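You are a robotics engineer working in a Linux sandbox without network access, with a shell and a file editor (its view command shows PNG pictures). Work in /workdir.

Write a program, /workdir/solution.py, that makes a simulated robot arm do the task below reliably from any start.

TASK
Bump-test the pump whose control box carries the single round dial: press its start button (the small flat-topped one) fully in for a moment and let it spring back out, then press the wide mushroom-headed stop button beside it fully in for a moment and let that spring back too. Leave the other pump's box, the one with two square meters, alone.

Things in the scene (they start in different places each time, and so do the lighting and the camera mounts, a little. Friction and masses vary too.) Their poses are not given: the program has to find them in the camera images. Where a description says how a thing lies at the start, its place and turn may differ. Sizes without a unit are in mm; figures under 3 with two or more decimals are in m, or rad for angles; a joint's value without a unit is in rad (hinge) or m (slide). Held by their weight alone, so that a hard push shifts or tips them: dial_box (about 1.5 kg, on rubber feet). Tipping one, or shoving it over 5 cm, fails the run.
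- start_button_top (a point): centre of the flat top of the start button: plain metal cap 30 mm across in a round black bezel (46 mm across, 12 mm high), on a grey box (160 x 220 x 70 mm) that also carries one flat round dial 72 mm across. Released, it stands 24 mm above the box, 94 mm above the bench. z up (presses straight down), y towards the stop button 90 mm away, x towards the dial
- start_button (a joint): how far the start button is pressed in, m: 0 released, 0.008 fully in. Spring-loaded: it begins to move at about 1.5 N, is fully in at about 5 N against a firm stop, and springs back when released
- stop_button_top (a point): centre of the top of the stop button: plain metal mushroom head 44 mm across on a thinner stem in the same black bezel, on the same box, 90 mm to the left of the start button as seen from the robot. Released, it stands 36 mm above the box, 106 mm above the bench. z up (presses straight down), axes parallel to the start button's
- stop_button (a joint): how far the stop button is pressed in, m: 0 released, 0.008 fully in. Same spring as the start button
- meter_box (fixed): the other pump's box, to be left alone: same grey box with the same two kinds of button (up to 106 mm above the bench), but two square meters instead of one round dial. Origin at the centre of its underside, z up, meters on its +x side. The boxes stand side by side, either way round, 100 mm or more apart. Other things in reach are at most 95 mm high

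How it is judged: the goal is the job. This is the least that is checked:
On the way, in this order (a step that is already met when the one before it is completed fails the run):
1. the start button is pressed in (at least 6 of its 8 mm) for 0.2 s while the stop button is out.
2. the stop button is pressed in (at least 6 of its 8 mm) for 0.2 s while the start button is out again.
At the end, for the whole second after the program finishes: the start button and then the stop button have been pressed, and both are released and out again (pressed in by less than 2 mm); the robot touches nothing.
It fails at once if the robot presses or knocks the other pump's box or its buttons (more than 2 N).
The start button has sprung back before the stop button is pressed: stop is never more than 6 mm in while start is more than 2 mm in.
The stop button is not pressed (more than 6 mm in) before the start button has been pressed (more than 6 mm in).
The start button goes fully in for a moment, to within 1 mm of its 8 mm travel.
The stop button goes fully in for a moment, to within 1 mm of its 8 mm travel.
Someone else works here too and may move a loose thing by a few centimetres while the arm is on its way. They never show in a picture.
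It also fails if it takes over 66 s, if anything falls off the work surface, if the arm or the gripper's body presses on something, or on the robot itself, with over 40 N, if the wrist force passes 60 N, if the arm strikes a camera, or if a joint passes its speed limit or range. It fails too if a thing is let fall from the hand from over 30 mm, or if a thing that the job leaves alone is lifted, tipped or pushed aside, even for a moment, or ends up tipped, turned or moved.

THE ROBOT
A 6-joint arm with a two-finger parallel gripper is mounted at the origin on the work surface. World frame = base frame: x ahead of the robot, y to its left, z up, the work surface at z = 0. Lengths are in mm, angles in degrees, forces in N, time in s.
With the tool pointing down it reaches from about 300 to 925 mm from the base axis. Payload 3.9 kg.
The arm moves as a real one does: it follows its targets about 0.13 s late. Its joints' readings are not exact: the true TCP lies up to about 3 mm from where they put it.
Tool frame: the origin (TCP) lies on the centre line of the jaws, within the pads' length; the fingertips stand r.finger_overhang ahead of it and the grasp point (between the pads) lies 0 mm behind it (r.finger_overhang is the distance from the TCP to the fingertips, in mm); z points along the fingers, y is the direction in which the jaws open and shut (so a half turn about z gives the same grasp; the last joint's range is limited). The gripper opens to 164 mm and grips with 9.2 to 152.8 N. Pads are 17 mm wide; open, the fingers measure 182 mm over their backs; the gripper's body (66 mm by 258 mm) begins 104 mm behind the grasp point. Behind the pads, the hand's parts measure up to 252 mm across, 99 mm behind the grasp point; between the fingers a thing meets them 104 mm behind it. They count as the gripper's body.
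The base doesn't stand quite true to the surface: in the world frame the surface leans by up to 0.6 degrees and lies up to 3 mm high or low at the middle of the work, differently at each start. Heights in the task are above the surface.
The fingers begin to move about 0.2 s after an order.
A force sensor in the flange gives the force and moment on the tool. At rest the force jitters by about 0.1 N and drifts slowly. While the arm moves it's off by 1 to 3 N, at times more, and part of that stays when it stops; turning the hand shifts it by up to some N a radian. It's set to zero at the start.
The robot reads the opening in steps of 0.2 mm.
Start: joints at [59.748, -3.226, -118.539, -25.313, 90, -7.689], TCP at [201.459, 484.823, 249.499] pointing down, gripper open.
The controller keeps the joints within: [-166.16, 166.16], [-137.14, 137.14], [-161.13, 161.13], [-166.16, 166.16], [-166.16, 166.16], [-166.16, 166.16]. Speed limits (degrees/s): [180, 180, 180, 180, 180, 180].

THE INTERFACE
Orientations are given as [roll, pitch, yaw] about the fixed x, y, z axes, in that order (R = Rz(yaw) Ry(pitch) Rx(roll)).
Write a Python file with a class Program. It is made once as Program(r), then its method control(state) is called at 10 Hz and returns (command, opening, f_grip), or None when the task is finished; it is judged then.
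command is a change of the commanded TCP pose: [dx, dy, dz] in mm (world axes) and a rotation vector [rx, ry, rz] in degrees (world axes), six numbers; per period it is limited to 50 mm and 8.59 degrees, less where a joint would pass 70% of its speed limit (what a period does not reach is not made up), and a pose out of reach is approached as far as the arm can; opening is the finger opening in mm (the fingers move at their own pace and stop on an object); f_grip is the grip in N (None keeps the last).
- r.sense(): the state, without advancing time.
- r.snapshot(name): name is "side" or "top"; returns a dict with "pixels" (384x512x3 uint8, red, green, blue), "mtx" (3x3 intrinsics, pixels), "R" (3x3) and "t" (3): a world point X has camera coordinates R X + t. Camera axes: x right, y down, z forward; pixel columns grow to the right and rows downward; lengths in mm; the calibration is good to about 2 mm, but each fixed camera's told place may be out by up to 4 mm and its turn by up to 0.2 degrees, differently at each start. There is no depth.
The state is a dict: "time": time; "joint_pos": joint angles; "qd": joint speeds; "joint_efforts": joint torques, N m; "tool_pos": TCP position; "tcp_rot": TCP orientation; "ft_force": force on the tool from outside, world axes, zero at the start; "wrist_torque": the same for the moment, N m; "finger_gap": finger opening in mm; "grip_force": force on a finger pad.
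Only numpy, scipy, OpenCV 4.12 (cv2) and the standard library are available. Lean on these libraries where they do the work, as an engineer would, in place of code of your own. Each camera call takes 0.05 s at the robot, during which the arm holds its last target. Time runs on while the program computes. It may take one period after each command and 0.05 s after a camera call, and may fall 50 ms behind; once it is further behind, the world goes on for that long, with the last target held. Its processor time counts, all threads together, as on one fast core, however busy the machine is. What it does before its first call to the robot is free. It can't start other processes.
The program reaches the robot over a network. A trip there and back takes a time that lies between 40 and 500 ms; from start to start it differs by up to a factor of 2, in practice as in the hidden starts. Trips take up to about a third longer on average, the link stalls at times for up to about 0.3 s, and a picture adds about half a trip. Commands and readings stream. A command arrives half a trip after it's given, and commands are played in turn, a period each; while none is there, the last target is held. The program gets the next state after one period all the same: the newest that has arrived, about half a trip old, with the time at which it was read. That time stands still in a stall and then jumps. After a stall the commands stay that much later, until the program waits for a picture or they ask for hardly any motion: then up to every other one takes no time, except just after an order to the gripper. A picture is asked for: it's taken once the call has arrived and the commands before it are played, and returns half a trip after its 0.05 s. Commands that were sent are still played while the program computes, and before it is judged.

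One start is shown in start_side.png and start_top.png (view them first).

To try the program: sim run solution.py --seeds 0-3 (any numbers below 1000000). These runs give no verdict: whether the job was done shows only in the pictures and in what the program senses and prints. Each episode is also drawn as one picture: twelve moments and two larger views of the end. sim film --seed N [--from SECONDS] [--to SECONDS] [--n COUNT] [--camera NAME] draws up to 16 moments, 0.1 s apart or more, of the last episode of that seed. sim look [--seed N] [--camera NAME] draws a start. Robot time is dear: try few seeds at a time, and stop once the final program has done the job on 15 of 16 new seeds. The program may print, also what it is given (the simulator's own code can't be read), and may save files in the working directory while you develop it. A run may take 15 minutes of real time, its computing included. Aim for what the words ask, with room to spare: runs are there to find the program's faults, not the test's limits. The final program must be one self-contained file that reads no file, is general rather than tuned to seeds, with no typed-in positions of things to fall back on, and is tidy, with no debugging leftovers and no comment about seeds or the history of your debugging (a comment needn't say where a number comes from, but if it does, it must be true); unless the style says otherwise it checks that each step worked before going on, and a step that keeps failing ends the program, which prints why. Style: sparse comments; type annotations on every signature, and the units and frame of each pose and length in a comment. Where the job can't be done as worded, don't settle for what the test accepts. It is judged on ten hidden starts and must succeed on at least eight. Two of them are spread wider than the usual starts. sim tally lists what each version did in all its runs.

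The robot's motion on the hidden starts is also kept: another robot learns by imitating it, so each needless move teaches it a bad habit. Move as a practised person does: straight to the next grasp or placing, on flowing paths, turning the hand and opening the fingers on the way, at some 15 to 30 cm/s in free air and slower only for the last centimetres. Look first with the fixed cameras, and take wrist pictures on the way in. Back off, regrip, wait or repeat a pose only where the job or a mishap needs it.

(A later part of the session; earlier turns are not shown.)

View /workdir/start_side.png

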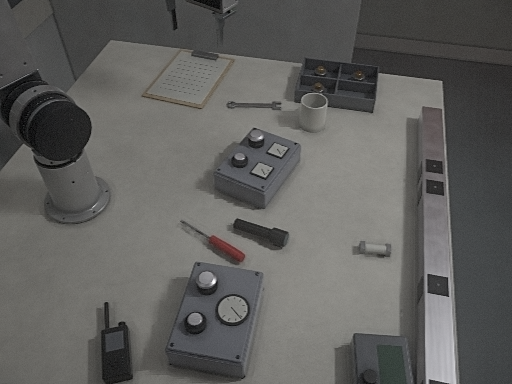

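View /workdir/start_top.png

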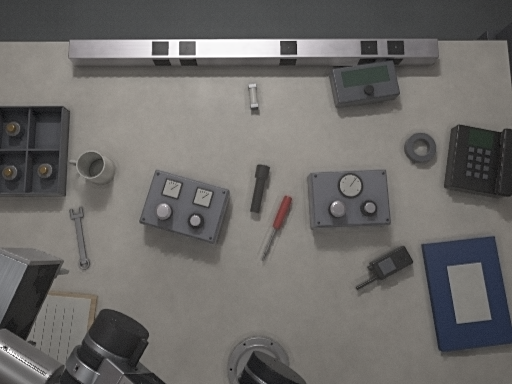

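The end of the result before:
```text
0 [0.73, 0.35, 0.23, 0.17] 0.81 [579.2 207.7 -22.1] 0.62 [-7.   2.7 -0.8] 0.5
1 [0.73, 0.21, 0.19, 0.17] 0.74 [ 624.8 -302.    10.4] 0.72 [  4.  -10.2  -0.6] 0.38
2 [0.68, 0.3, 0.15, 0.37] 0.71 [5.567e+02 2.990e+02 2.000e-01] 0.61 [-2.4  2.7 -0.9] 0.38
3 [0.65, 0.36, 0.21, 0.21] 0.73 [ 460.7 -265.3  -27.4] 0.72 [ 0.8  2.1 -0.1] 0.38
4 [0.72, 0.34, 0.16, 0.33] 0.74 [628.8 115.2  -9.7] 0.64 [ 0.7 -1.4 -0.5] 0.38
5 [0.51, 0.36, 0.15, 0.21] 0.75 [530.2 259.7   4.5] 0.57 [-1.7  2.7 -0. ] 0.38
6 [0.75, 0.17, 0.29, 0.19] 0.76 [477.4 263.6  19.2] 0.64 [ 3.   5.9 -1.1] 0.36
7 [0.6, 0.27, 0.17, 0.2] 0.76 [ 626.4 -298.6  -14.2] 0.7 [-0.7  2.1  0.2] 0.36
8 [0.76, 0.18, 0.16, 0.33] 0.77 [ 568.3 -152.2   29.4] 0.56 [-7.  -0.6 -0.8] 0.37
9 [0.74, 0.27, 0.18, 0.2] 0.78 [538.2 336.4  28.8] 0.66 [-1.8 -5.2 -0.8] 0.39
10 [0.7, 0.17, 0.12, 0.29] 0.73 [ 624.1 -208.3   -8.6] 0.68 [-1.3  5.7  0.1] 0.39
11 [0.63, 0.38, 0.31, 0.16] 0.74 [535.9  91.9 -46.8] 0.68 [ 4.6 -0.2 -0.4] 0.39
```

```bash
cd /workdir; mkdir -p log; cp vis.py probe.py; cat >> probe.py <<'E'
import pickle,os
class Program:
    def __init__(s,r):
        s.r=r;s.g=s.run();s.log=[];s.pics=[]
    def control(s,st):
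        s.st=st
        c=next(s.g,None)
        if c is None:
            pickle.dump((s.log,s.pics),open('log/p%d.pkl'%len(os.listdir('log')),'wb'));return None
        s.log.append(np.r_[st['time'],s.cmd,st['tool_pos'],st['ft_force'],st['finger_gap']])
        return c,0,40
    def pic(s):
        d={n:s.r.snapshot(n) for n in('top','side')};d['st']=s.r.sense();s.pics.append(d);return d
    def go(s,p,v,dyaw=0):
        a=s.cmd.copy();n=max(3,int(np.linalg.norm(p-a)/v*15));u0=0
        for k in range(1,n+1):
            u=k/n;u=u*u*(3-2*u);q=a+(p-a)*u;d=q-s.cmd;s.cmd=q
            yield [*d,0,0,dyaw*(u-u0)];u0=u
    def run(s):
        s.cmd=np.array(s.st['tool_pos'],float)
        d=s.pic()
        b=max([match(d['top'],np.r_[c,0],6,np.arange(-90,91,10.),[]) for c in dial_candidates(d['top'],3)],key=lambda m:m.score)
        a=refine(d['top'],b.pose,[]);print(a)
        A=box_to_world(a.pose,START)+[0,0,11]
        yield from s.go(A+[0,0,40],280,22)
        for _ in range(3): yield [0]*6
        d=s.pic()
        ms=[match(d[n],a.pose,60,np.arange(-20,21,4.),[]) for n in('top','side')];print(ms)
        m=max(ms,key=lambda m:m.score)
        pose=m.pose if np.linalg.norm(m.pose-a.pose)>12 else a.pose
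        for B in (START,STOP):
            A=box_to_world(pose,B)+[0,0,11]
            yield from s.go(np.r_[A[:2],s.cmd[2]],150)
            yield from s.go(A+[0,0,8],100)
            for _ in range(8): yield [0]*6
            f0=s.st['ft_force'][2]
            while s.st['ft_force'][2]-f0<9 and s.cmd[2]>A[2]-18:
                s.cmd=s.cmd-[0,0,.3];yield [0,0,-.3,0,0,0]
            for _ in range(8): yield [0]*6
            s.pic()
            yield from s.go(np.r_[A[:2],145],100)
        for _ in range(8): yield [0]*6
E
sim run probe.py --seeds 0-3; python3 -c "import matplotlib"
```

```text
seed 0: ran (27.07 s, 0.39 s of it while the program computed)
  peaks (forces smoothed over 0.04 s; joint_speed as a share of its limit): {'wrist_N': 51.53, 'joint_speed': 0.26}
  printed:
    Match(score=0.8050829172134399, pose=array([579.21927704, 207.74468815, -22.13010634]))
    [Match(score=0.2533303499221802, pose=array([578.4965172 , 209.81502859, -20.0212418 ])), Match(score=0.607516348361969, pose=array([572.17846443, 210.49973756, -22.83811308]))]
seed 1: ran (32.22 s, 0.38 s of it while the program computed)
  peaks (forces smoothed over 0.04 s; joint_speed as a share of its limit): {'wrist_N': 30.42, 'joint_speed': 0.27}
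  printed:
    Match(score=0.7428081631660461, pose=array([ 624.75454318, -302.02618555,   10.38659941]))
    [Match(score=0.6065521836280823, pose=array([ 624.48148178, -302.16932873,   10.66446652])), Match(score=0.3935501277446747, pose=array([ 628.91120858, -311.73115236,   11.0666527 ]))]
seed 2: ran (25.64 s, 0.4 s of it while the program computed)
  peaks (forces smoothed over 0.04 s; joint_speed as a share of its limit): {'wrist_N': 39.02, 'joint_speed': 0.26}
  printed:
    Match(score=0.70847487449646, pose=array([5.56726468e+02, 2.98959332e+02, 2.49992211e-01]))
    [Match(score=0.176681250333786, pose=array([544.77784201, 310.06452866,  13.04626514])), Match(score=0.5540086030960083, pose=array([5.53884613e+02, 3.01179140e+02, 4.17769154e-01]))]
seed 3: ran (28.87 s, 0.39 s of it while the program computed)
  peaks (forces smoothed over 0.04 s; joint_speed as a share of its limit): {'wrist_N': 39.5, 'joint_speed': 0.25}
  printed:
    Match(score=0.744386613368988, pose=array([628.7801908 , 115.23684027,  -9.74776969]))
    [Match(score=0.19407713413238525, pose=array([684.85629182, 119.42655776, -19.12698672])), Match(score=0.5791823863983154, pose=array([628.89756013, 113.72181799,  -9.46044651]))]
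seed 0 drawn, picture: /workdir/pics/film_16_0.png
seed 1 drawn, picture: /workdir/pics/film_16_1.png
seed 2 drawn, picture: /workdir/pics/film_16_2.png
seed 3 drawn, picture: /workdir/pics/film_16_3.png
4 run
Traceback (most recent call last):
  File "<string>", line 1, in <module>
    import matplotlib
ModuleNotFoundError: No module named 'matplotlib'
```

```bash
cd /workdir; python3 -c "
import pickle,numpy as np,cv2
np.set_printoptions(suppress=True,linewidth=200,precision=2)
rows=[]
for i in range(4):
    L,P=pickle.load(open(f'log/p{i}.pkl','rb'));L=np.array(L)
    if i in(0,1):
      print(i)
      for k,l in enumerate(L):
        if (l[3]<150 and (k<165 or i==0)) or k%4==0: print(k,'%.2f cz %.2f z %.2f'%(l[0],l[3],l[6]),(l[4:6]-l[1:3]),l[7:])
    rows.append(np.hstack([P[j][n]['pixels'][...,::-1] for j in (1,2) for n in('top','side')]))
cv2.imwrite('pics/o.png',np.vstack(rows))
"
```

View /workdir/pics/o.png

```text
0
0 0.00 cz 248.27 z 249.03 [-2.09  1.67] [  0.     0.     0.   164.05]
4 1.52 cz 232.77 z 249.05 [-45.08  36.04] [ -0.48   0.15  -0.04 164.05]
8 1.93 cz 204.79 z 240.22 [-96.75  78.  ] [ -1.77   0.64   0.13 128.25]
12 2.32 cz 174.31 z 218.65 [-118.89   96.2 ] [-0.56  0.59  0.31 71.18]
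16 2.73 cz 151.32 z 187.29 [-95.48  77.69] [ 0.99  0.9  -1.36  9.11]
17 2.83 cz 147.91 z 179.85 [-84.31  68.71] [-0.35  1.08 -0.73  1.08]
18 2.94 cz 145.75 z 171.29 [-70.02  56.02] [-0.19  0.2  -0.8   0.43]
19 3.02 cz 145.00 z 166.17 [-58.67  46.61] [ 0.59 -0.2  -0.18  0.43]
20 3.14 cz 145.00 z 158.82 [-38.36  30.22] [ 0.72 -0.37 -0.13  0.43]
21 3.23 cz 145.00 z 154.65 [-26.88  20.95] [ 0.83 -0.33 -0.2   0.43]
22 3.33 cz 145.00 z 150.23 [-14.8   11.14] [ 1.24 -0.34 -0.18  0.43]
23 3.44 cz 145.00 z 147.30 [-6.34  4.51] [ 0.56 -0.03  0.02  0.43]
24 4.68 cz 145.00 z 145.45 [0.21 0.35] [0.11 0.48 0.52 0.43]
25 4.78 cz 145.00 z 145.48 [0.21 0.36] [0.18 0.72 0.66 0.43]
26 4.89 cz 140.00 z 145.50 [0.23 0.35] [0.14 0.39 0.54 0.43]
27 4.98 cz 129.00 z 145.48 [0.21 0.35] [0.13 0.58 0.27 0.43]
28 5.06 cz 118.00 z 145.46 [0.22 0.31] [0.17 0.9  0.62 0.43]
29 5.18 cz 113.00 z 145.46 [0.23 0.34] [0.17 0.65 0.45 0.43]
30 5.28 cz 113.00 z 145.38 [0.43 0.4 ] [-0.31  0.39  0.95  0.43]
31 5.39 cz 113.00 z 142.09 [1.59 0.85] [-0.08  1.    1.73  0.43]
32 5.50 cz 113.00 z 131.98 [1.12 0.65] [-0.57  0.37  0.36  0.43]
33 5.59 cz 113.00 z 122.56 [0.71 0.48] [-0.2   1.1  -0.85  0.43]
34 5.69 cz 113.00 z 115.94 [0.3  0.38] [ 0.4   0.65 -0.85  0.43]
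35 5.79 cz 113.00 z 114.04 [0.35 0.37] [0.24 0.55 0.03 0.43]
36 5.89 cz 113.00 z 113.77 [0.42 0.41] [0.09 0.36 0.91 0.43]
37 5.97 cz 113.00 z 113.79 [0.46 0.43] [0.05 0.27 0.71 0.43]
38 6.08 cz 112.70 z 113.72 [0.4  0.41] [0.27 0.33 0.93 0.43]
39 6.19 cz 112.40 z 113.60 [0.31 0.39] [-0.    0.63  0.87  0.43]
40 6.30 cz 112.10 z 113.57 [0.3  0.37] [0.6  0.38 0.37 0.43]
41 6.36 cz 111.80 z 113.49 [0.22 0.36] [0.25 0.2  0.39 0.43]
42 6.48 cz 111.50 z 113.54 [0.28 0.36] [0.34 0.31 0.67 0.43]
43 6.60 cz 111.20 z 113.34 [0.26 0.35] [-0.08  0.13  0.44  0.43]
44 6.66 cz 110.90 z 113.15 [0.22 0.33] [0.19 0.3  0.69 0.43]
45 6.79 cz 110.60 z 112.71 [0.17 0.35] [0.64 0.66 0.25 0.43]
46 6.87 cz 110.30 z 112.58 [0.24 0.36] [0.57 0.37 0.69 0.43]
47 7.00 cz 110.00 z 112.12 [0.22 0.33] [0.46 0.64 0.46 0.43]
48 7.10 cz 109.70 z 111.82 [0.22 0.31] [0.01 0.46 0.44 0.43]
49 7.19 cz 109.40 z 111.54 [0.2  0.34] [0.42 0.47 0.7  0.43]
50 7.25 cz 109.10 z 111.38 [0.22 0.33] [-0.31  0.53  0.28  0.43]
51 7.38 cz 108.80 z 110.97 [0.22 0.35] [0.21 0.71 0.42 0.43]
52 7.49 cz 108.50 z 110.64 [0.22 0.34] [-0.07  0.83  0.62  0.43]
53 7.58 cz 108.20 z 110.35 [0.2  0.31] [0.15 0.83 0.48 0.43]
54 7.67 cz 107.90 z 110.12 [0.22 0.32] [-0.03  0.73  0.41  0.43]
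55 7.79 cz 107.60 z 109.74 [0.19 0.37] [-0.05  0.8   0.25  0.43]
56 7.89 cz 107.30 z 109.44 [0.2  0.35] [ 0.11  0.29 -0.01  0.43]
57 7.99 cz 107.00 z 109.15 [0.22 0.36] [-0.09  0.46  0.23  0.43]
58 8.05 cz 106.70 z 108.98 [0.2  0.37] [0.22 0.48 0.41 0.43]
59 8.19 cz 106.40 z 108.57 [0.23 0.35] [0.51 0.65 0.11 0.43]
60 8.28 cz 106.10 z 108.25 [0.2  0.33] [0.06 0.26 0.35 0.43]
61 8.39 cz 105.80 z 108.04 [0.26 0.36] [-0.43  0.24  1.59  0.43]
62 8.47 cz 105.50 z 107.77 [0.25 0.37] [-0.24  0.11  1.87  0.43]
63 8.59 cz 105.20 z 107.41 [0.25 0.35] [-0.45  0.02  1.6   0.43]
64 8.70 cz 104.90 z 107.10 [0.29 0.36] [-0.57 -0.02  2.1   0.43]
65 8.79 cz 104.60 z 106.81 [0.26 0.36] [-0.47 -0.01  2.36  0.43]
66 8.89 cz 104.30 z 106.51 [0.24 0.37] [-0.5   0.29  2.37  0.43]
67 8.99 cz 104.00 z 106.19 [0.25 0.38] [-0.58  0.38  2.57  0.43]
68 9.08 cz 103.70 z 105.94 [0.28 0.35] [-0.35  0.57  2.39  0.43]
69 9.19 cz 103.40 z 105.62 [0.28 0.36] [-0.41  0.19  2.7   0.43]
70 9.28 cz 103.10 z 105.34 [0.29 0.37] [-0.37  0.    2.57  0.43]
71 9.38 cz 102.80 z 105.06 [0.28 0.35] [-0.99  0.2   3.08  0.43]
72 9.48 cz 102.50 z 104.71 [0.25 0.37] [-1.    0.51  3.22  0.43]
73 9.57 cz 102.20 z 104.47 [0.28 0.35] [-0.92  0.12  3.27  0.43]
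74 9.62 cz 101.90 z 104.31 [0.26 0.37] [-0.88  0.43  3.34  0.43]
75 9.79 cz 101.60 z 103.83 [0.28 0.36] [-0.75  0.6   4.    0.43]
76 9.89 cz 101.30 z 103.53 [0.29 0.38] [-0.77  0.81  3.47  0.43]
77 9.95 cz 101.00 z 103.39 [0.25 0.38] [-0.82  0.89  3.48  0.43]
78 10.09 cz 100.70 z 103.08 [0.3  0.37] [-0.53  0.56  3.84  0.43]
79 10.18 cz 100.40 z 102.83 [0.29 0.37] [-0.52  1.06  3.78  0.43]
80 10.29 cz 100.10 z 102.51 [0.3  0.41] [-0.58  0.69  3.56  0.43]
81 10.39 cz 99.80 z 102.19 [0.3  0.39] [-0.55  1.05  4.19  0.43]
82 10.46 cz 99.50 z 101.98 [0.3  0.38] [-0.48  0.73  4.15  0.43]
83 10.58 cz 99.20 z 101.64 [0.31 0.4 ] [-0.26  0.4   4.17  0.43]
84 10.70 cz 98.90 z 101.25 [0.29 0.36] [0.06 1.34 4.42 0.43]
85 10.80 cz 98.60 z 100.97 [0.28 0.38] [-0.33  1.09  4.95  0.43]
86 10.85 cz 98.30 z 100.79 [0.25 0.4 ] [-0.24  0.86  4.66  0.43]
87 10.99 cz 98.00 z 100.39 [0.3  0.37] [0.22 0.78 4.78 0.43]
88 11.06 cz 97.70 z 100.18 [0.31 0.37] [-0.23  0.93  4.92  0.43]
89 11.19 cz 97.70 z 99.98 [0.39 0.45] [-3.96 -0.41 11.27  0.43]
90 11.27 cz 97.70 z 99.89 [0.41 0.45] [-6.2  -1.28 14.72  0.43]
91 11.39 cz 97.70 z 99.77 [0.54 0.46] [-10.55  -2.8   20.63   0.43]
92 11.48 cz 97.70 z 99.67 [0.6  0.47] [-13.06  -3.84  24.89   0.43]
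93 11.59 cz 97.70 z 99.59 [0.65 0.53] [-16.41  -5.17  29.7    0.43]
94 11.68 cz 97.70 z 99.51 [0.7  0.53] [-18.8   -6.3   32.92   0.43]
95 11.79 cz 97.70 z 99.48 [0.69 0.55] [-18.96  -6.16  33.67   0.43]
96 11.89 cz 97.70 z 99.47 [0.69 0.55] [-19.08  -6.48  33.38   0.43]
97 11.99 cz 100.32 z 99.51 [0.71 0.53] [-19.15  -6.44  33.66   0.43]
98 13.20 cz 107.08 z 99.47 [0.69 0.54] [-18.99  -6.21  33.54   0.43]
99 13.27 cz 116.32 z 99.45 [0.7  0.48] [-19.02  -6.41  33.49   0.43]
100 13.37 cz 126.38 z 99.51 [0.73 0.54] [-19.2   -6.39  33.6    0.43]
101 13.50 cz 135.62 z 99.48 [0.7  0.56] [-18.89  -6.45  33.62   0.43]
102 13.61 cz 142.38 z 100.28 [0.12 0.34] [3.64 2.48 3.05 0.43]
103 13.68 cz 145.00 z 102.67 [-0.15  0.19] [4.22 1.82 2.64 0.43]
104 13.78 cz 145.00 z 109.00 [-0.8  -3.16] [0.8  0.84 0.65 0.43]
105 13.90 cz 145.00 z 118.18 [ -0.88 -11.48] [ 0.52  0.73 -0.75  0.43]
106 14.01 cz 145.00 z 128.54 [ -0.26 -23.27] [-0.37 -0.25 -0.26  0.43]
107 14.11 cz 145.00 z 136.96 [  0.07 -37.34] [0.92 0.48 0.38 0.43]
108 14.18 cz 145.00 z 141.16 [  0.36 -52.19] [0.83 0.57 0.47 0.43]
109 14.30 cz 145.00 z 144.64 [  0.67 -65.6 ] [0.5  0.   0.2  0.43]
110 14.40 cz 145.00 z 145.74 [  0.87 -73.  ] [ 0.58 -1.13  0.04  0.43]
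111 14.51 cz 145.00 z 145.90 [  0.86 -71.38] [ 0.17 -0.82 -0.37  0.43]
112 14.58 cz 145.00 z 145.79 [  0.81 -65.36] [-0.08  0.52 -0.15  0.43]
113 14.68 cz 139.81 z 145.64 [  0.68 -51.41] [ 0.36 -0.15 -0.08  0.43]
114 14.79 cz 130.19 z 145.56 [  0.56 -35.65] [-0.45 -0.15  0.1   0.43]
115 14.92 cz 125.00 z 145.47 [  0.37 -18.93] [-0.72  0.88  0.04  0.43]
116 14.98 cz 125.00 z 145.43 [  0.3  -11.72] [-0.62  0.66  0.16  0.43]
117 15.11 cz 125.00 z 145.42 [ 0.22 -2.85] [-0.74  1.29  0.38  0.43]
118 15.21 cz 125.00 z 143.17 [ 0.26 -0.34] [0.12 0.96 0.36 0.43]
119 15.30 cz 125.00 z 138.30 [1.19 0.64] [0.51 1.17 1.28 0.43]
120 15.39 cz 125.00 z 131.03 [0.63 0.35] [0.17 0.28 0.2  0.43]
121 15.51 cz 125.00 z 126.23 [0.21 0.13] [-0.23  1.19  0.14  0.43]
122 15.59 cz 125.00 z 125.70 [0.37 0.22] [-0.11  0.83  0.67  0.43]
123 15.70 cz 125.00 z 125.69 [0.43 0.32] [0.12 0.74 0.7  0.43]
124 15.81 cz 124.70 z 125.66 [0.4  0.31] [0.14 0.79 0.24 0.43]
125 15.88 cz 124.40 z 125.61 [0.3  0.35] [0.11 0.91 0.43 0.43]
126 15.99 cz 124.10 z 125.56 [0.29 0.34] [-0.16  0.84  0.68  0.43]
127 16.11 cz 123.80 z 125.50 [0.25 0.33] [-0.3   0.73  0.89  0.43]
128 16.19 cz 123.50 z 125.50 [0.25 0.32] [0.05 1.02 0.83 0.43]
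129 16.32 cz 123.20 z 125.36 [0.26 0.34] [-0.01  0.86  0.67  0.43]
130 16.40 cz 122.90 z 125.08 [0.23 0.29] [0.27 0.86 0.4  0.43]
131 16.51 cz 122.60 z 124.78 [0.24 0.29] [0.35 0.74 0.63 0.43]
132 16.59 cz 122.30 z 124.54 [0.23 0.32] [0.35 0.8  0.62 0.43]
133 16.72 cz 122.00 z 124.14 [0.24 0.31] [0.37 0.66 0.41 0.43]
134 16.78 cz 121.70 z 123.97 [0.25 0.32] [0.03 0.24 0.25 0.43]
135 16.79 cz 121.40 z 123.88 [0.18 0.35] [0.33 0.41 0.23 0.43]
136 16.99 cz 121.10 z 123.33 [0.21 0.35] [0.22 0.26 0.42 0.43]
137 17.09 cz 120.80 z 123.03 [0.21 0.35] [0.16 0.36 0.26 0.43]
138 17.21 cz 120.50 z 122.75 [0.19 0.37] [-0.01  0.57  0.06  0.43]
139 17.31 cz 120.20 z 122.48 [0.24 0.35] [0.15 0.54 0.11 0.43]
140 17.40 cz 119.90 z 122.20 [0.2  0.36] [-0.11  0.61  0.02  0.43]
141 17.50 cz 119.60 z 121.92 [0.21 0.37] [ 0.49  0.39 -0.17  0.43]
142 17.60 cz 119.30 z 121.57 [0.18 0.32] [0.42 0.33 0.17 0.43]
143 17.70 cz 119.00 z 121.26 [0.18 0.34] [ 0.3   0.33 -0.26  0.43]
144 17.82 cz 118.70 z 120.97 [0.23 0.35] [0.48 0.3  0.02 0.43]
145 17.89 cz 118.40 z 120.71 [0.23 0.33] [-0.06  0.64  0.53  0.43]
146 18.00 cz 118.10 z 120.53 [0.3  0.35] [-0.28  0.11  1.5   0.43]
147 18.11 cz 117.80 z 120.16 [0.27 0.35] [-0.42  0.34  1.77  0.43]
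148 18.20 cz 117.50 z 119.85 [0.24 0.36] [-0.42  0.22  2.26  0.43]
149 18.31 cz 117.20 z 119.60 [0.3 0.4] [-0.08  0.61  2.54  0.43]
150 18.39 cz 116.90 z 119.29 [0.28 0.36] [-0.37  0.72  2.27  0.43]
151 18.51 cz 116.60 z 118.91 [0.24 0.37] [-0.29  0.62  2.12  0.43]
152 18.60 cz 116.30 z 118.69 [0.26 0.4 ] [-0.33  0.66  2.19  0.43]
153 18.71 cz 116.00 z 118.35 [0.27 0.39] [-0.23  0.61  2.8   0.43]
154 18.81 cz 115.70 z 118.04 [0.25 0.39] [-0.3   0.5   2.88  0.43]
155 18.88 cz 115.40 z 117.85 [0.26 0.38] [-0.41  0.65  2.8   0.43]
156 18.97 cz 115.10 z 117.59 [0.28 0.4 ] [-0.25  1.06  2.93  0.43]
157 18.97 cz 114.80 z 117.59 [0.28 0.4 ] [-0.25  1.06  2.93  0.43]
158 19.17 cz 114.50 z 116.92 [0.26 0.36] [-0.6   0.7   3.35  0.43]
159 19.28 cz 114.20 z 116.61 [0.25 0.37] [-0.6   1.    3.3   0.43]
160 19.39 cz 113.90 z 116.29 [0.27 0.38] [-0.11  0.88  3.51  0.43]
161 19.51 cz 113.60 z 115.92 [0.25 0.36] [-0.15  0.92  3.46  0.43]
162 19.62 cz 113.30 z 115.65 [0.28 0.4 ] [-0.79  0.69  3.64  0.43]
163 19.70 cz 113.00 z 115.41 [0.3  0.39] [-0.42  0.63  3.67  0.43]
164 19.80 cz 112.70 z 115.09 [0.27 0.41] [-0.41  0.8   4.08  0.43]
165 19.89 cz 112.40 z 114.84 [0.29 0.4 ] [-0.5   0.69  3.7   0.43]
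166 20.01 cz 112.10 z 114.45 [0.27 0.4 ] [-0.31  0.77  3.76  0.43]
167 20.11 cz 111.80 z 114.14 [0.24 0.39] [-0.39  0.82  3.81  0.43]
168 20.21 cz 111.50 z 113.87 [0.28 0.42] [-0.56  0.83  4.12  0.43]
169 20.31 cz 111.20 z 113.58 [0.23 0.42] [-0.34  0.75  4.49  0.43]
170 20.41 cz 110.90 z 113.21 [0.25 0.33] [-0.18  0.76  4.24  0.43]
171 20.51 cz 110.60 z 112.93 [0.28 0.39] [-0.35  0.91  4.4   0.43]
172 20.57 cz 110.30 z 112.74 [0.23 0.42] [-0.12  0.84  4.43  0.43]
173 20.71 cz 110.00 z 112.46 [0.34 0.42] [-1.63 -0.    7.78  0.43]
174 20.79 cz 110.00 z 112.40 [0.41 0.49] [-3.57 -0.65 10.57  0.43]
175 20.91 cz 110.00 z 112.32 [0.53 0.54] [-6.06 -2.37 14.72  0.43]
176 21.01 cz 110.00 z 112.20 [0.59 0.58] [-7.84 -3.17 18.14  0.43]
177 21.09 cz 110.00 z 112.14 [0.65 0.62] [-9.84 -3.77 20.64  0.43]
178 21.19 cz 110.00 z 112.00 [0.7  0.68] [-11.86  -5.24  24.23   0.43]
179 21.32 cz 110.00 z 111.95 [0.78 0.74] [-13.52  -6.79  27.31   0.43]
180 21.41 cz 110.00 z 111.98 [0.77 0.76] [-13.73  -7.11  27.4    0.43]
181 21.50 cz 110.00 z 111.95 [0.77 0.74] [-13.59  -6.72  27.45   0.43]
182 21.62 cz 113.64 z 111.98 [0.79 0.76] [-13.66  -6.64  27.53   0.43]
183 22.80 cz 122.32 z 111.98 [0.79 0.76] [-13.78  -7.21  27.46   0.43]
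184 22.89 cz 132.68 z 111.95 [0.78 0.77] [-13.72  -7.29  27.47   0.43]
185 23.02 cz 141.36 z 111.94 [0.77 0.72] [-13.56  -6.76  27.59   0.43]
186 23.12 cz 145.00 z 111.97 [0.79 0.72] [-13.08  -6.67  26.79   0.43]
187 23.19 cz 145.00 z 112.49 [0.19 0.42] [0.61 0.19 7.1  0.43]
188 23.30 cz 145.00 z 117.28 [-0.44  0.12] [2.4  1.79 1.78 0.43]
189 23.40 cz 145.00 z 124.99 [-1.09 -0.26] [-0.13  0.88 -1.    0.43]
190 23.48 cz 145.00 z 132.26 [-0.77 -0.14] [0.21 0.53 0.09 0.43]
191 23.62 cz 145.00 z 142.90 [0.04 0.33] [0.49 0.84 0.36 0.43]
192 23.72 cz 145.00 z 144.65 [0.03 0.33] [-0.13  0.32  0.27  0.43]
193 23.82 cz 145.00 z 145.00 [-0.06  0.27] [-0.12  0.25 -0.31  0.43]
194 23.92 cz 145.00 z 145.12 [-0.02  0.31] [-0.11  0.18  0.08  0.43]
1
0 0.00 cz 248.65 z 249.01 [-1.23  1.4 ] [  0.     0.     0.   164.05]
4 1.68 cz 240.80 z 249.07 [-27.89  31.74] [  0.37   0.05  -0.37 164.05]
8 2.08 cz 225.18 z 245.97 [-68.85  78.86] [ -0.43   0.4   -0.3  133.24]
12 2.48 cz 205.05 z 234.70 [-98.53 113.02] [-0.94 -0.36 -0.68 72.48]
16 2.87 cz 183.69 z 217.53 [-112.54  129.21] [-0.16 -0.04 -0.75 15.41]
20 3.27 cz 164.38 z 197.32 [-106.81  122.97] [-0.44  0.35 -0.61  0.43]
24 3.68 cz 150.39 z 174.64 [-82.06  93.05] [0.19 0.04 0.18 0.43]
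25 3.77 cz 148.11 z 170.66 [-76.33  86.43] [-0.01  0.25  0.04  0.43]
26 3.88 cz 146.42 z 165.40 [-64.29  72.62] [-0.53  0.5  -0.13  0.43]
27 3.96 cz 145.36 z 162.25 [-57.18  64.46] [-0.36 -0.03 -0.1   0.43]
28 4.07 cz 145.00 z 158.05 [-44.22  49.62] [-0.24 -0.5  -0.26  0.43]
29 4.17 cz 145.00 z 154.65 [-32.58  36.31] [-0.05  0.29 -0.57  0.43]
30 4.28 cz 145.00 z 151.44 [-21.81  23.93] [ 0.24 -0.2  -0.54  0.43]
31 4.33 cz 145.00 z 150.20 [-17.44  19.06] [-0.56 -0.68 -1.16  0.43]
32 4.47 cz 145.00 z 147.49 [-7.38  8.23] [-0.31  0.02 -0.22  0.43]
33 5.89 cz 145.00 z 145.49 [0.24 0.32] [-1.06  0.99 -0.58  0.43]
34 6.01 cz 145.00 z 145.46 [0.2  0.35] [-1.06  0.89 -0.53  0.43]
35 6.09 cz 140.00 z 145.48 [0.23 0.31] [-1.14  0.72 -0.38  0.43]
36 6.20 cz 129.00 z 145.46 [0.21 0.35] [-0.9   0.74 -0.27  0.43]
37 6.30 cz 118.00 z 145.45 [0.18 0.33] [-1.07  0.52 -0.33  0.43]
38 6.39 cz 113.00 z 145.51 [0.27 0.32] [-1.04  0.73 -0.44  0.43]
39 6.46 cz 113.00 z 145.48 [0.23 0.34] [-0.92  0.89 -0.52  0.43]
40 6.60 cz 113.00 z 145.11 [1.11 0.36] [-0.55  0.74  1.29  0.43]
41 6.67 cz 113.00 z 142.66 [1.67 0.37] [-0.18  0.43  1.98  0.43]
42 6.82 cz 113.00 z 128.39 [0.99 0.4 ] [-0.63 -0.21 -0.05  0.43]
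43 6.92 cz 113.00 z 119.20 [0.51 0.36] [-0.19  0.02 -1.12  0.43]
44 7.02 cz 113.00 z 114.71 [0.25 0.34] [-0.71 -0.24 -0.6   0.43]
45 7.12 cz 113.00 z 113.88 [0.43 0.37] [-0.59 -0.2  -0.12  0.43]
46 7.19 cz 113.00 z 113.82 [0.48 0.38] [-0.83 -0.27 -0.05  0.43]
47 7.31 cz 112.70 z 113.74 [0.43 0.33] [-0.68 -0.57 -0.32  0.43]
48 7.42 cz 112.40 z 113.67 [0.37 0.35] [-0.76 -0.12 -0.21  0.43]
49 7.50 cz 112.10 z 113.64 [0.33 0.33] [-0.59 -0.34 -0.08  0.43]
50 7.61 cz 111.80 z 113.58 [0.29 0.36] [-0.58 -0.32 -0.15  0.43]
51 7.72 cz 111.50 z 113.50 [0.21 0.37] [-0.89 -0.52 -0.17  0.43]
52 7.80 cz 111.20 z 113.44 [0.22 0.34] [-0.59 -0.56 -0.21  0.43]
53 7.89 cz 110.90 z 113.29 [0.27 0.36] [-0.74 -0.07 -0.3   0.43]
54 8.01 cz 110.60 z 112.93 [0.23 0.37] [-0.55 -0.3  -0.19  0.43]
55 8.10 cz 110.30 z 112.58 [0.17 0.33] [-0.45 -0.17 -0.24  0.43]
56 8.19 cz 110.00 z 112.38 [0.24 0.31] [-0.65 -0.7  -0.24  0.43]
57 8.29 cz 109.70 z 112.08 [0.24 0.29] [-0.58 -0.1  -0.25  0.43]
58 8.42 cz 109.40 z 111.68 [0.23 0.35] [-0.65 -0.35 -0.43  0.43]
59 8.50 cz 109.10 z 111.42 [0.23 0.38] [-0.89 -0.27 -0.38  0.43]
60 8.58 cz 108.80 z 111.20 [0.23 0.35] [-0.59  0.03 -0.4   0.43]
61 8.66 cz 108.50 z 110.97 [0.23 0.36] [-0.6   0.25 -0.42  0.43]
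62 8.82 cz 108.20 z 110.50 [0.23 0.36] [-0.46  0.2  -0.59  0.43]
63 8.91 cz 107.90 z 110.22 [0.23 0.35] [-0.9   0.29 -0.41  0.43]
64 9.02 cz 107.60 z 109.86 [0.19 0.34] [-0.51  0.17 -0.37  0.43]
65 9.11 cz 107.30 z 109.61 [0.22 0.35] [-0.7   0.73 -0.37  0.43]
66 9.22 cz 107.00 z 109.31 [0.25 0.35] [-1.06  0.37 -0.28  0.43]
67 9.31 cz 106.70 z 109.05 [0.25 0.36] [-1.05  0.31 -0.13  0.43]
68 9.40 cz 106.40 z 108.78 [0.25 0.34] [-0.99  0.1  -0.13  0.43]
69 9.49 cz 106.10 z 108.48 [0.22 0.37] [-0.88  0.13 -0.26  0.43]
70 9.59 cz 105.80 z 108.19 [0.23 0.34] [-1.01  0.06  0.07  0.43]
71 9.69 cz 105.50 z 107.93 [0.27 0.36] [-0.74  0.27 -0.11  0.43]
72 9.79 cz 105.20 z 107.58 [0.23 0.35] [-0.7   0.29  0.01  0.43]
73 9.92 cz 104.90 z 107.21 [0.22 0.35] [-0.72  0.14  0.04  0.43]
74 9.99 cz 104.60 z 107.02 [0.25 0.35] [-0.81  0.14 -0.15  0.43]
75 10.08 cz 104.30 z 106.72 [0.22 0.32] [-0.85  0.24 -0.21  0.43]
76 10.21 cz 104.00 z 106.34 [0.19 0.34] [-0.71  0.18  0.08  0.43]
77 10.31 cz 103.70 z 106.06 [0.24 0.34] [-0.82 -0.21 -0.12  0.43]
78 10.42 cz 103.40 z 105.73 [0.24 0.38] [-1.13 -0.09 -0.08  0.43]
79 10.48 cz 103.10 z 105.53 [0.24 0.38] [-1.95 -0.03  1.22  0.43]
80 10.59 cz 102.80 z 105.25 [0.28 0.34] [-1.95  0.37  1.26  0.43]
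81 10.70 cz 102.50 z 104.93 [0.27 0.34] [-1.57  0.01  1.46  0.43]
82 10.81 cz 102.20 z 104.63 [0.3  0.34] [-1.73  0.13  1.59  0.43]
83 10.89 cz 101.90 z 104.35 [0.28 0.33] [-1.6   0.1   1.6   0.43]
84 10.98 cz 101.60 z 104.06 [0.26 0.35] [-1.49  0.21  1.94  0.43]
85 11.08 cz 101.30 z 103.76 [0.28 0.32] [-1.24  0.38  1.73  0.43]
86 11.22 cz 101.00 z 103.37 [0.28 0.36] [-1.55  0.08  1.86  0.43]
87 11.31 cz 100.70 z 103.11 [0.29 0.38] [-1.34  0.17  1.96  0.43]
88 11.42 cz 100.40 z 102.81 [0.3  0.35] [-1.48 -0.04  2.23  0.43]
89 11.52 cz 100.10 z 102.46 [0.27 0.38] [-1.39  0.38  1.97  0.43]
90 11.56 cz 99.80 z 102.33 [0.27 0.35] [-1.49  0.22  1.99  0.43]
91 11.69 cz 99.50 z 101.97 [0.3  0.34] [-1.59  0.49  2.39  0.43]
92 11.82 cz 99.20 z 101.54 [0.27 0.37] [-1.62  0.13  2.33  0.43]
93 11.92 cz 98.90 z 101.30 [0.31 0.34] [-1.11  0.42  2.7   0.43]
94 12.01 cz 98.60 z 100.99 [0.28 0.34] [-1.17  0.27  2.83  0.43]
95 12.11 cz 98.30 z 100.72 [0.31 0.38] [-1.09  0.49  3.32  0.43]
96 12.22 cz 98.00 z 100.39 [0.3  0.37] [-1.33  0.33  3.1   0.43]
97 12.32 cz 97.70 z 100.12 [0.33 0.38] [-0.93  0.44  3.24  0.43]
98 12.42 cz 97.40 z 99.78 [0.3  0.36] [-0.75  0.39  3.6   0.43]
99 12.52 cz 97.10 z 99.49 [0.31 0.34] [-0.89  0.34  3.54  0.43]
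100 12.60 cz 96.80 z 99.27 [0.32 0.39] [-0.82  0.57  3.99  0.43]
101 12.68 cz 96.50 z 99.01 [0.32 0.36] [-0.82  0.35  3.61  0.43]
102 12.80 cz 96.20 z 98.64 [0.31 0.36] [-0.8   0.47  4.01  0.43]
103 12.91 cz 95.90 z 98.32 [0.3  0.37] [-0.66  0.81  4.13  0.43]
104 12.98 cz 95.60 z 98.11 [0.32 0.38] [-0.47  0.54  4.16  0.43]
105 13.11 cz 95.30 z 97.73 [0.32 0.33] [-0.57  0.4   4.28  0.43]
106 13.22 cz 95.00 z 97.44 [0.35 0.36] [-1.65  0.28  6.62  0.43]
107 13.29 cz 95.00 z 97.34 [0.4  0.37] [-4.15  0.25  9.78  0.43]
108 13.42 cz 95.00 z 97.22 [0.52 0.35] [-8.29 -0.03 15.26  0.43]
109 13.52 cz 95.00 z 97.12 [0.56 0.37] [-11.55  -0.4   20.28   0.43]
110 13.61 cz 95.00 z 97.05 [0.65 0.35] [-14.6   -0.36  24.1    0.43]
111 13.71 cz 95.00 z 96.93 [0.7  0.34] [-17.91  -0.74  29.03   0.43]
112 13.82 cz 95.00 z 96.87 [0.74 0.35] [-20.58  -0.93  33.14   0.43]
113 13.92 cz 95.00 z 96.87 [0.76 0.37] [-21.14  -0.64  33.47   0.43]
114 14.02 cz 95.00 z 96.88 [0.76 0.38] [-21.08  -0.72  33.42   0.43]
115 14.11 cz 97.77 z 96.89 [0.78 0.36] [-21.16  -0.58  33.25   0.43]
116 15.39 cz 104.91 z 96.88 [0.78 0.37] [-21.26  -0.61  33.54   0.43]
117 15.47 cz 114.68 z 96.87 [0.78 0.34] [-21.26  -0.38  33.47   0.43]
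118 15.58 cz 125.32 z 96.84 [0.75 0.32] [-21.36  -0.31  33.55   0.43]
119 15.68 cz 135.09 z 96.89 [0.8  0.38] [-21.41  -0.76  33.35   0.43]
120 15.79 cz 142.23 z 97.33 [0.41 0.35] [-2.22  0.76 11.41  0.43]
121 15.88 cz 145.00 z 99.71 [-0.27  0.29] [ 2.97 -0.02  2.12  0.43]
122 15.99 cz 145.00 z 107.63 [-1.81 -3.49] [-0.44 -0.36 -2.23  0.43]
123 16.08 cz 145.00 z 116.39 [ -3.67 -13.57] [-0.92  0.33 -2.24  0.43]
124 16.14 cz 145.00 z 122.36 [ -5.98 -27.77] [-1.26 -0.16 -0.57  0.43]
125 16.29 cz 145.00 z 134.75 [ -8.32 -44.  ] [-0.81 -0.07 -0.57  0.43]
126 16.39 cz 145.00 z 140.97 [-10.71 -60.31] [-0.94 -0.2   0.2   0.43]
127 16.48 cz 145.00 z 144.05 [-12.63 -74.09] [-0.62 -0.61 -0.44  0.43]
128 16.54 cz 145.00 z 144.78 [-14.02 -82.37] [-1.37 -1.68 -1.41  0.43]
129 16.68 cz 145.00 z 145.89 [-12.29 -74.21] [-0.54 -1.26 -0.53  0.43]
130 16.79 cz 139.81 z 145.77 [ -9.77 -59.29] [-0.67 -0.17 -0.74  0.43]
131 16.88 cz 130.19 z 145.65 [ -7.32 -44.79] [-0.69 -0.01 -1.06  0.43]
132 16.99 cz 125.00 z 145.59 [ -4.41 -27.71] [-0.11 -0.25 -0.23  0.43]
133 17.07 cz 125.00 z 145.54 [ -2.69 -17.28] [-0.59  0.76 -0.27  0.43]
134 17.19 cz 125.00 z 145.45 [-0.72 -4.99] [-0.11  1.19 -0.2   0.43]
135 17.26 cz 125.00 z 144.88 [-0.24 -1.71] [-0.31  0.57  0.04  0.43]
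136 17.38 cz 125.00 z 140.70 [1.14 0.21] [-0.08  0.13  1.3   0.43]
137 17.48 cz 125.00 z 132.84 [0.78 0.29] [-0.52 -0.07 -0.99  0.43]
138 17.58 cz 125.00 z 126.93 [0.19 0.18] [-0.6   0.12 -1.12  0.43]
139 17.68 cz 125.00 z 125.76 [0.29 0.19] [-0.41 -0.28 -0.04  0.43]
140 17.78 cz 125.00 z 125.71 [0.41 0.28] [-0.39  0.2   0.01  0.43]
141 17.89 cz 124.70 z 125.68 [0.39 0.3 ] [-0.36  0.06  0.12  0.43]
142 17.97 cz 124.40 z 125.62 [0.33 0.37] [-0.28  0.07  0.2   0.43]
143 18.08 cz 124.10 z 125.61 [0.3  0.35] [-0.2   0.16  0.17  0.43]
144 18.18 cz 123.80 z 125.60 [0.3  0.37] [-0.28 -0.14 -0.08  0.43]
145 18.23 cz 123.50 z 125.55 [0.27 0.37] [-0.31  0.08  0.05  0.43]
146 18.39 cz 123.20 z 125.45 [0.25 0.34] [-0.2  -0.32  0.23  0.43]
147 18.49 cz 122.90 z 125.23 [0.27 0.34] [-0.12 -0.42  0.06  0.43]
148 18.56 cz 122.60 z 125.03 [0.25 0.31] [-0.19 -0.02 -0.2   0.43]
149 18.68 cz 122.30 z 124.60 [0.2  0.35] [-0.18  0.18 -0.21  0.43]
150 18.79 cz 122.00 z 124.29 [0.22 0.36] [-0.21  0.47 -0.3   0.43]
151 18.89 cz 121.70 z 124.03 [0.24 0.34] [-0.19  0.24 -0.13  0.43]
152 18.99 cz 121.40 z 123.73 [0.24 0.31] [-0.15  0.16 -0.08  0.43]
153 19.09 cz 121.10 z 123.46 [0.26 0.34] [-0.33  0.14 -0.19  0.43]
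154 19.15 cz 120.80 z 123.25 [0.25 0.33] [-0.42  0.12 -0.43  0.43]
155 19.29 cz 120.50 z 122.82 [0.2  0.35] [-0.65 -0.24 -0.03  0.43]
156 19.35 cz 120.20 z 122.67 [0.24 0.32] [-0.81 -0.01  0.2   0.43]
157 19.48 cz 119.90 z 122.25 [0.2  0.36] [-0.41 -0.09  0.13  0.43]
158 19.54 cz 119.60 z 122.09 [0.25 0.33] [-0.45 -0.06  0.01  0.43]
159 19.67 cz 119.30 z 121.69 [0.24 0.35] [-0.56 -0.08 -0.13  0.43]
160 19.79 cz 119.00 z 121.35 [0.26 0.31] [-0.36 -0.25  0.27  0.43]
161 19.88 cz 118.70 z 121.05 [0.2  0.36] [0.06 0.36 0.15 0.43]
162 19.96 cz 118.40 z 120.83 [0.23 0.32] [-0.46  0.13  0.29  0.43]
163 20.06 cz 118.10 z 120.53 [0.2  0.37] [-0.66  0.62  0.26  0.43]
164 20.18 cz 117.80 z 120.17 [0.26 0.29] [-0.61 -0.14  0.12  0.43]
168 20.55 cz 116.60 z 119.02 [0.22 0.32] [-0.77  0.21 -0.04  0.43]
172 20.99 cz 115.40 z 117.74 [0.25 0.35] [-0.92  0.22  0.48  0.43]
176 21.39 cz 114.20 z 116.61 [0.28 0.36] [-0.99 -0.25  1.81  0.43]
180 21.78 cz 113.00 z 115.39 [0.28 0.36] [-1.1   0.03  2.36  0.43]
184 22.18 cz 111.80 z 114.24 [0.31 0.35] [-0.93  0.11  2.91  0.43]
188 22.56 cz 110.60 z 113.06 [0.29 0.35] [-0.81  0.09  3.51  0.43]
192 22.96 cz 109.40 z 111.92 [0.31 0.34] [-0.49  0.24  3.99  0.43]
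196 23.36 cz 108.20 z 110.70 [0.28 0.38] [0.27 0.27 4.25 0.43]
200 23.73 cz 107.00 z 109.63 [0.35 0.41] [0.03 0.55 5.2  0.43]
204 24.19 cz 107.00 z 109.18 [0.8  0.44] [-11.54  -1.47  21.48   0.43]
208 24.58 cz 107.00 z 108.95 [0.87 0.52] [-16.61  -2.39  28.05   0.43]
212 26.19 cz 141.05 z 108.96 [0.85 0.51] [-16.91  -2.49  28.32   0.43]
216 26.60 cz 145.00 z 120.92 [-1.24  0.12] [-0.56 -0.3  -1.25  0.43]
220 26.96 cz 145.00 z 144.62 [-0.03  0.3 ] [-0.3   0.01 -0.42  0.43]
```

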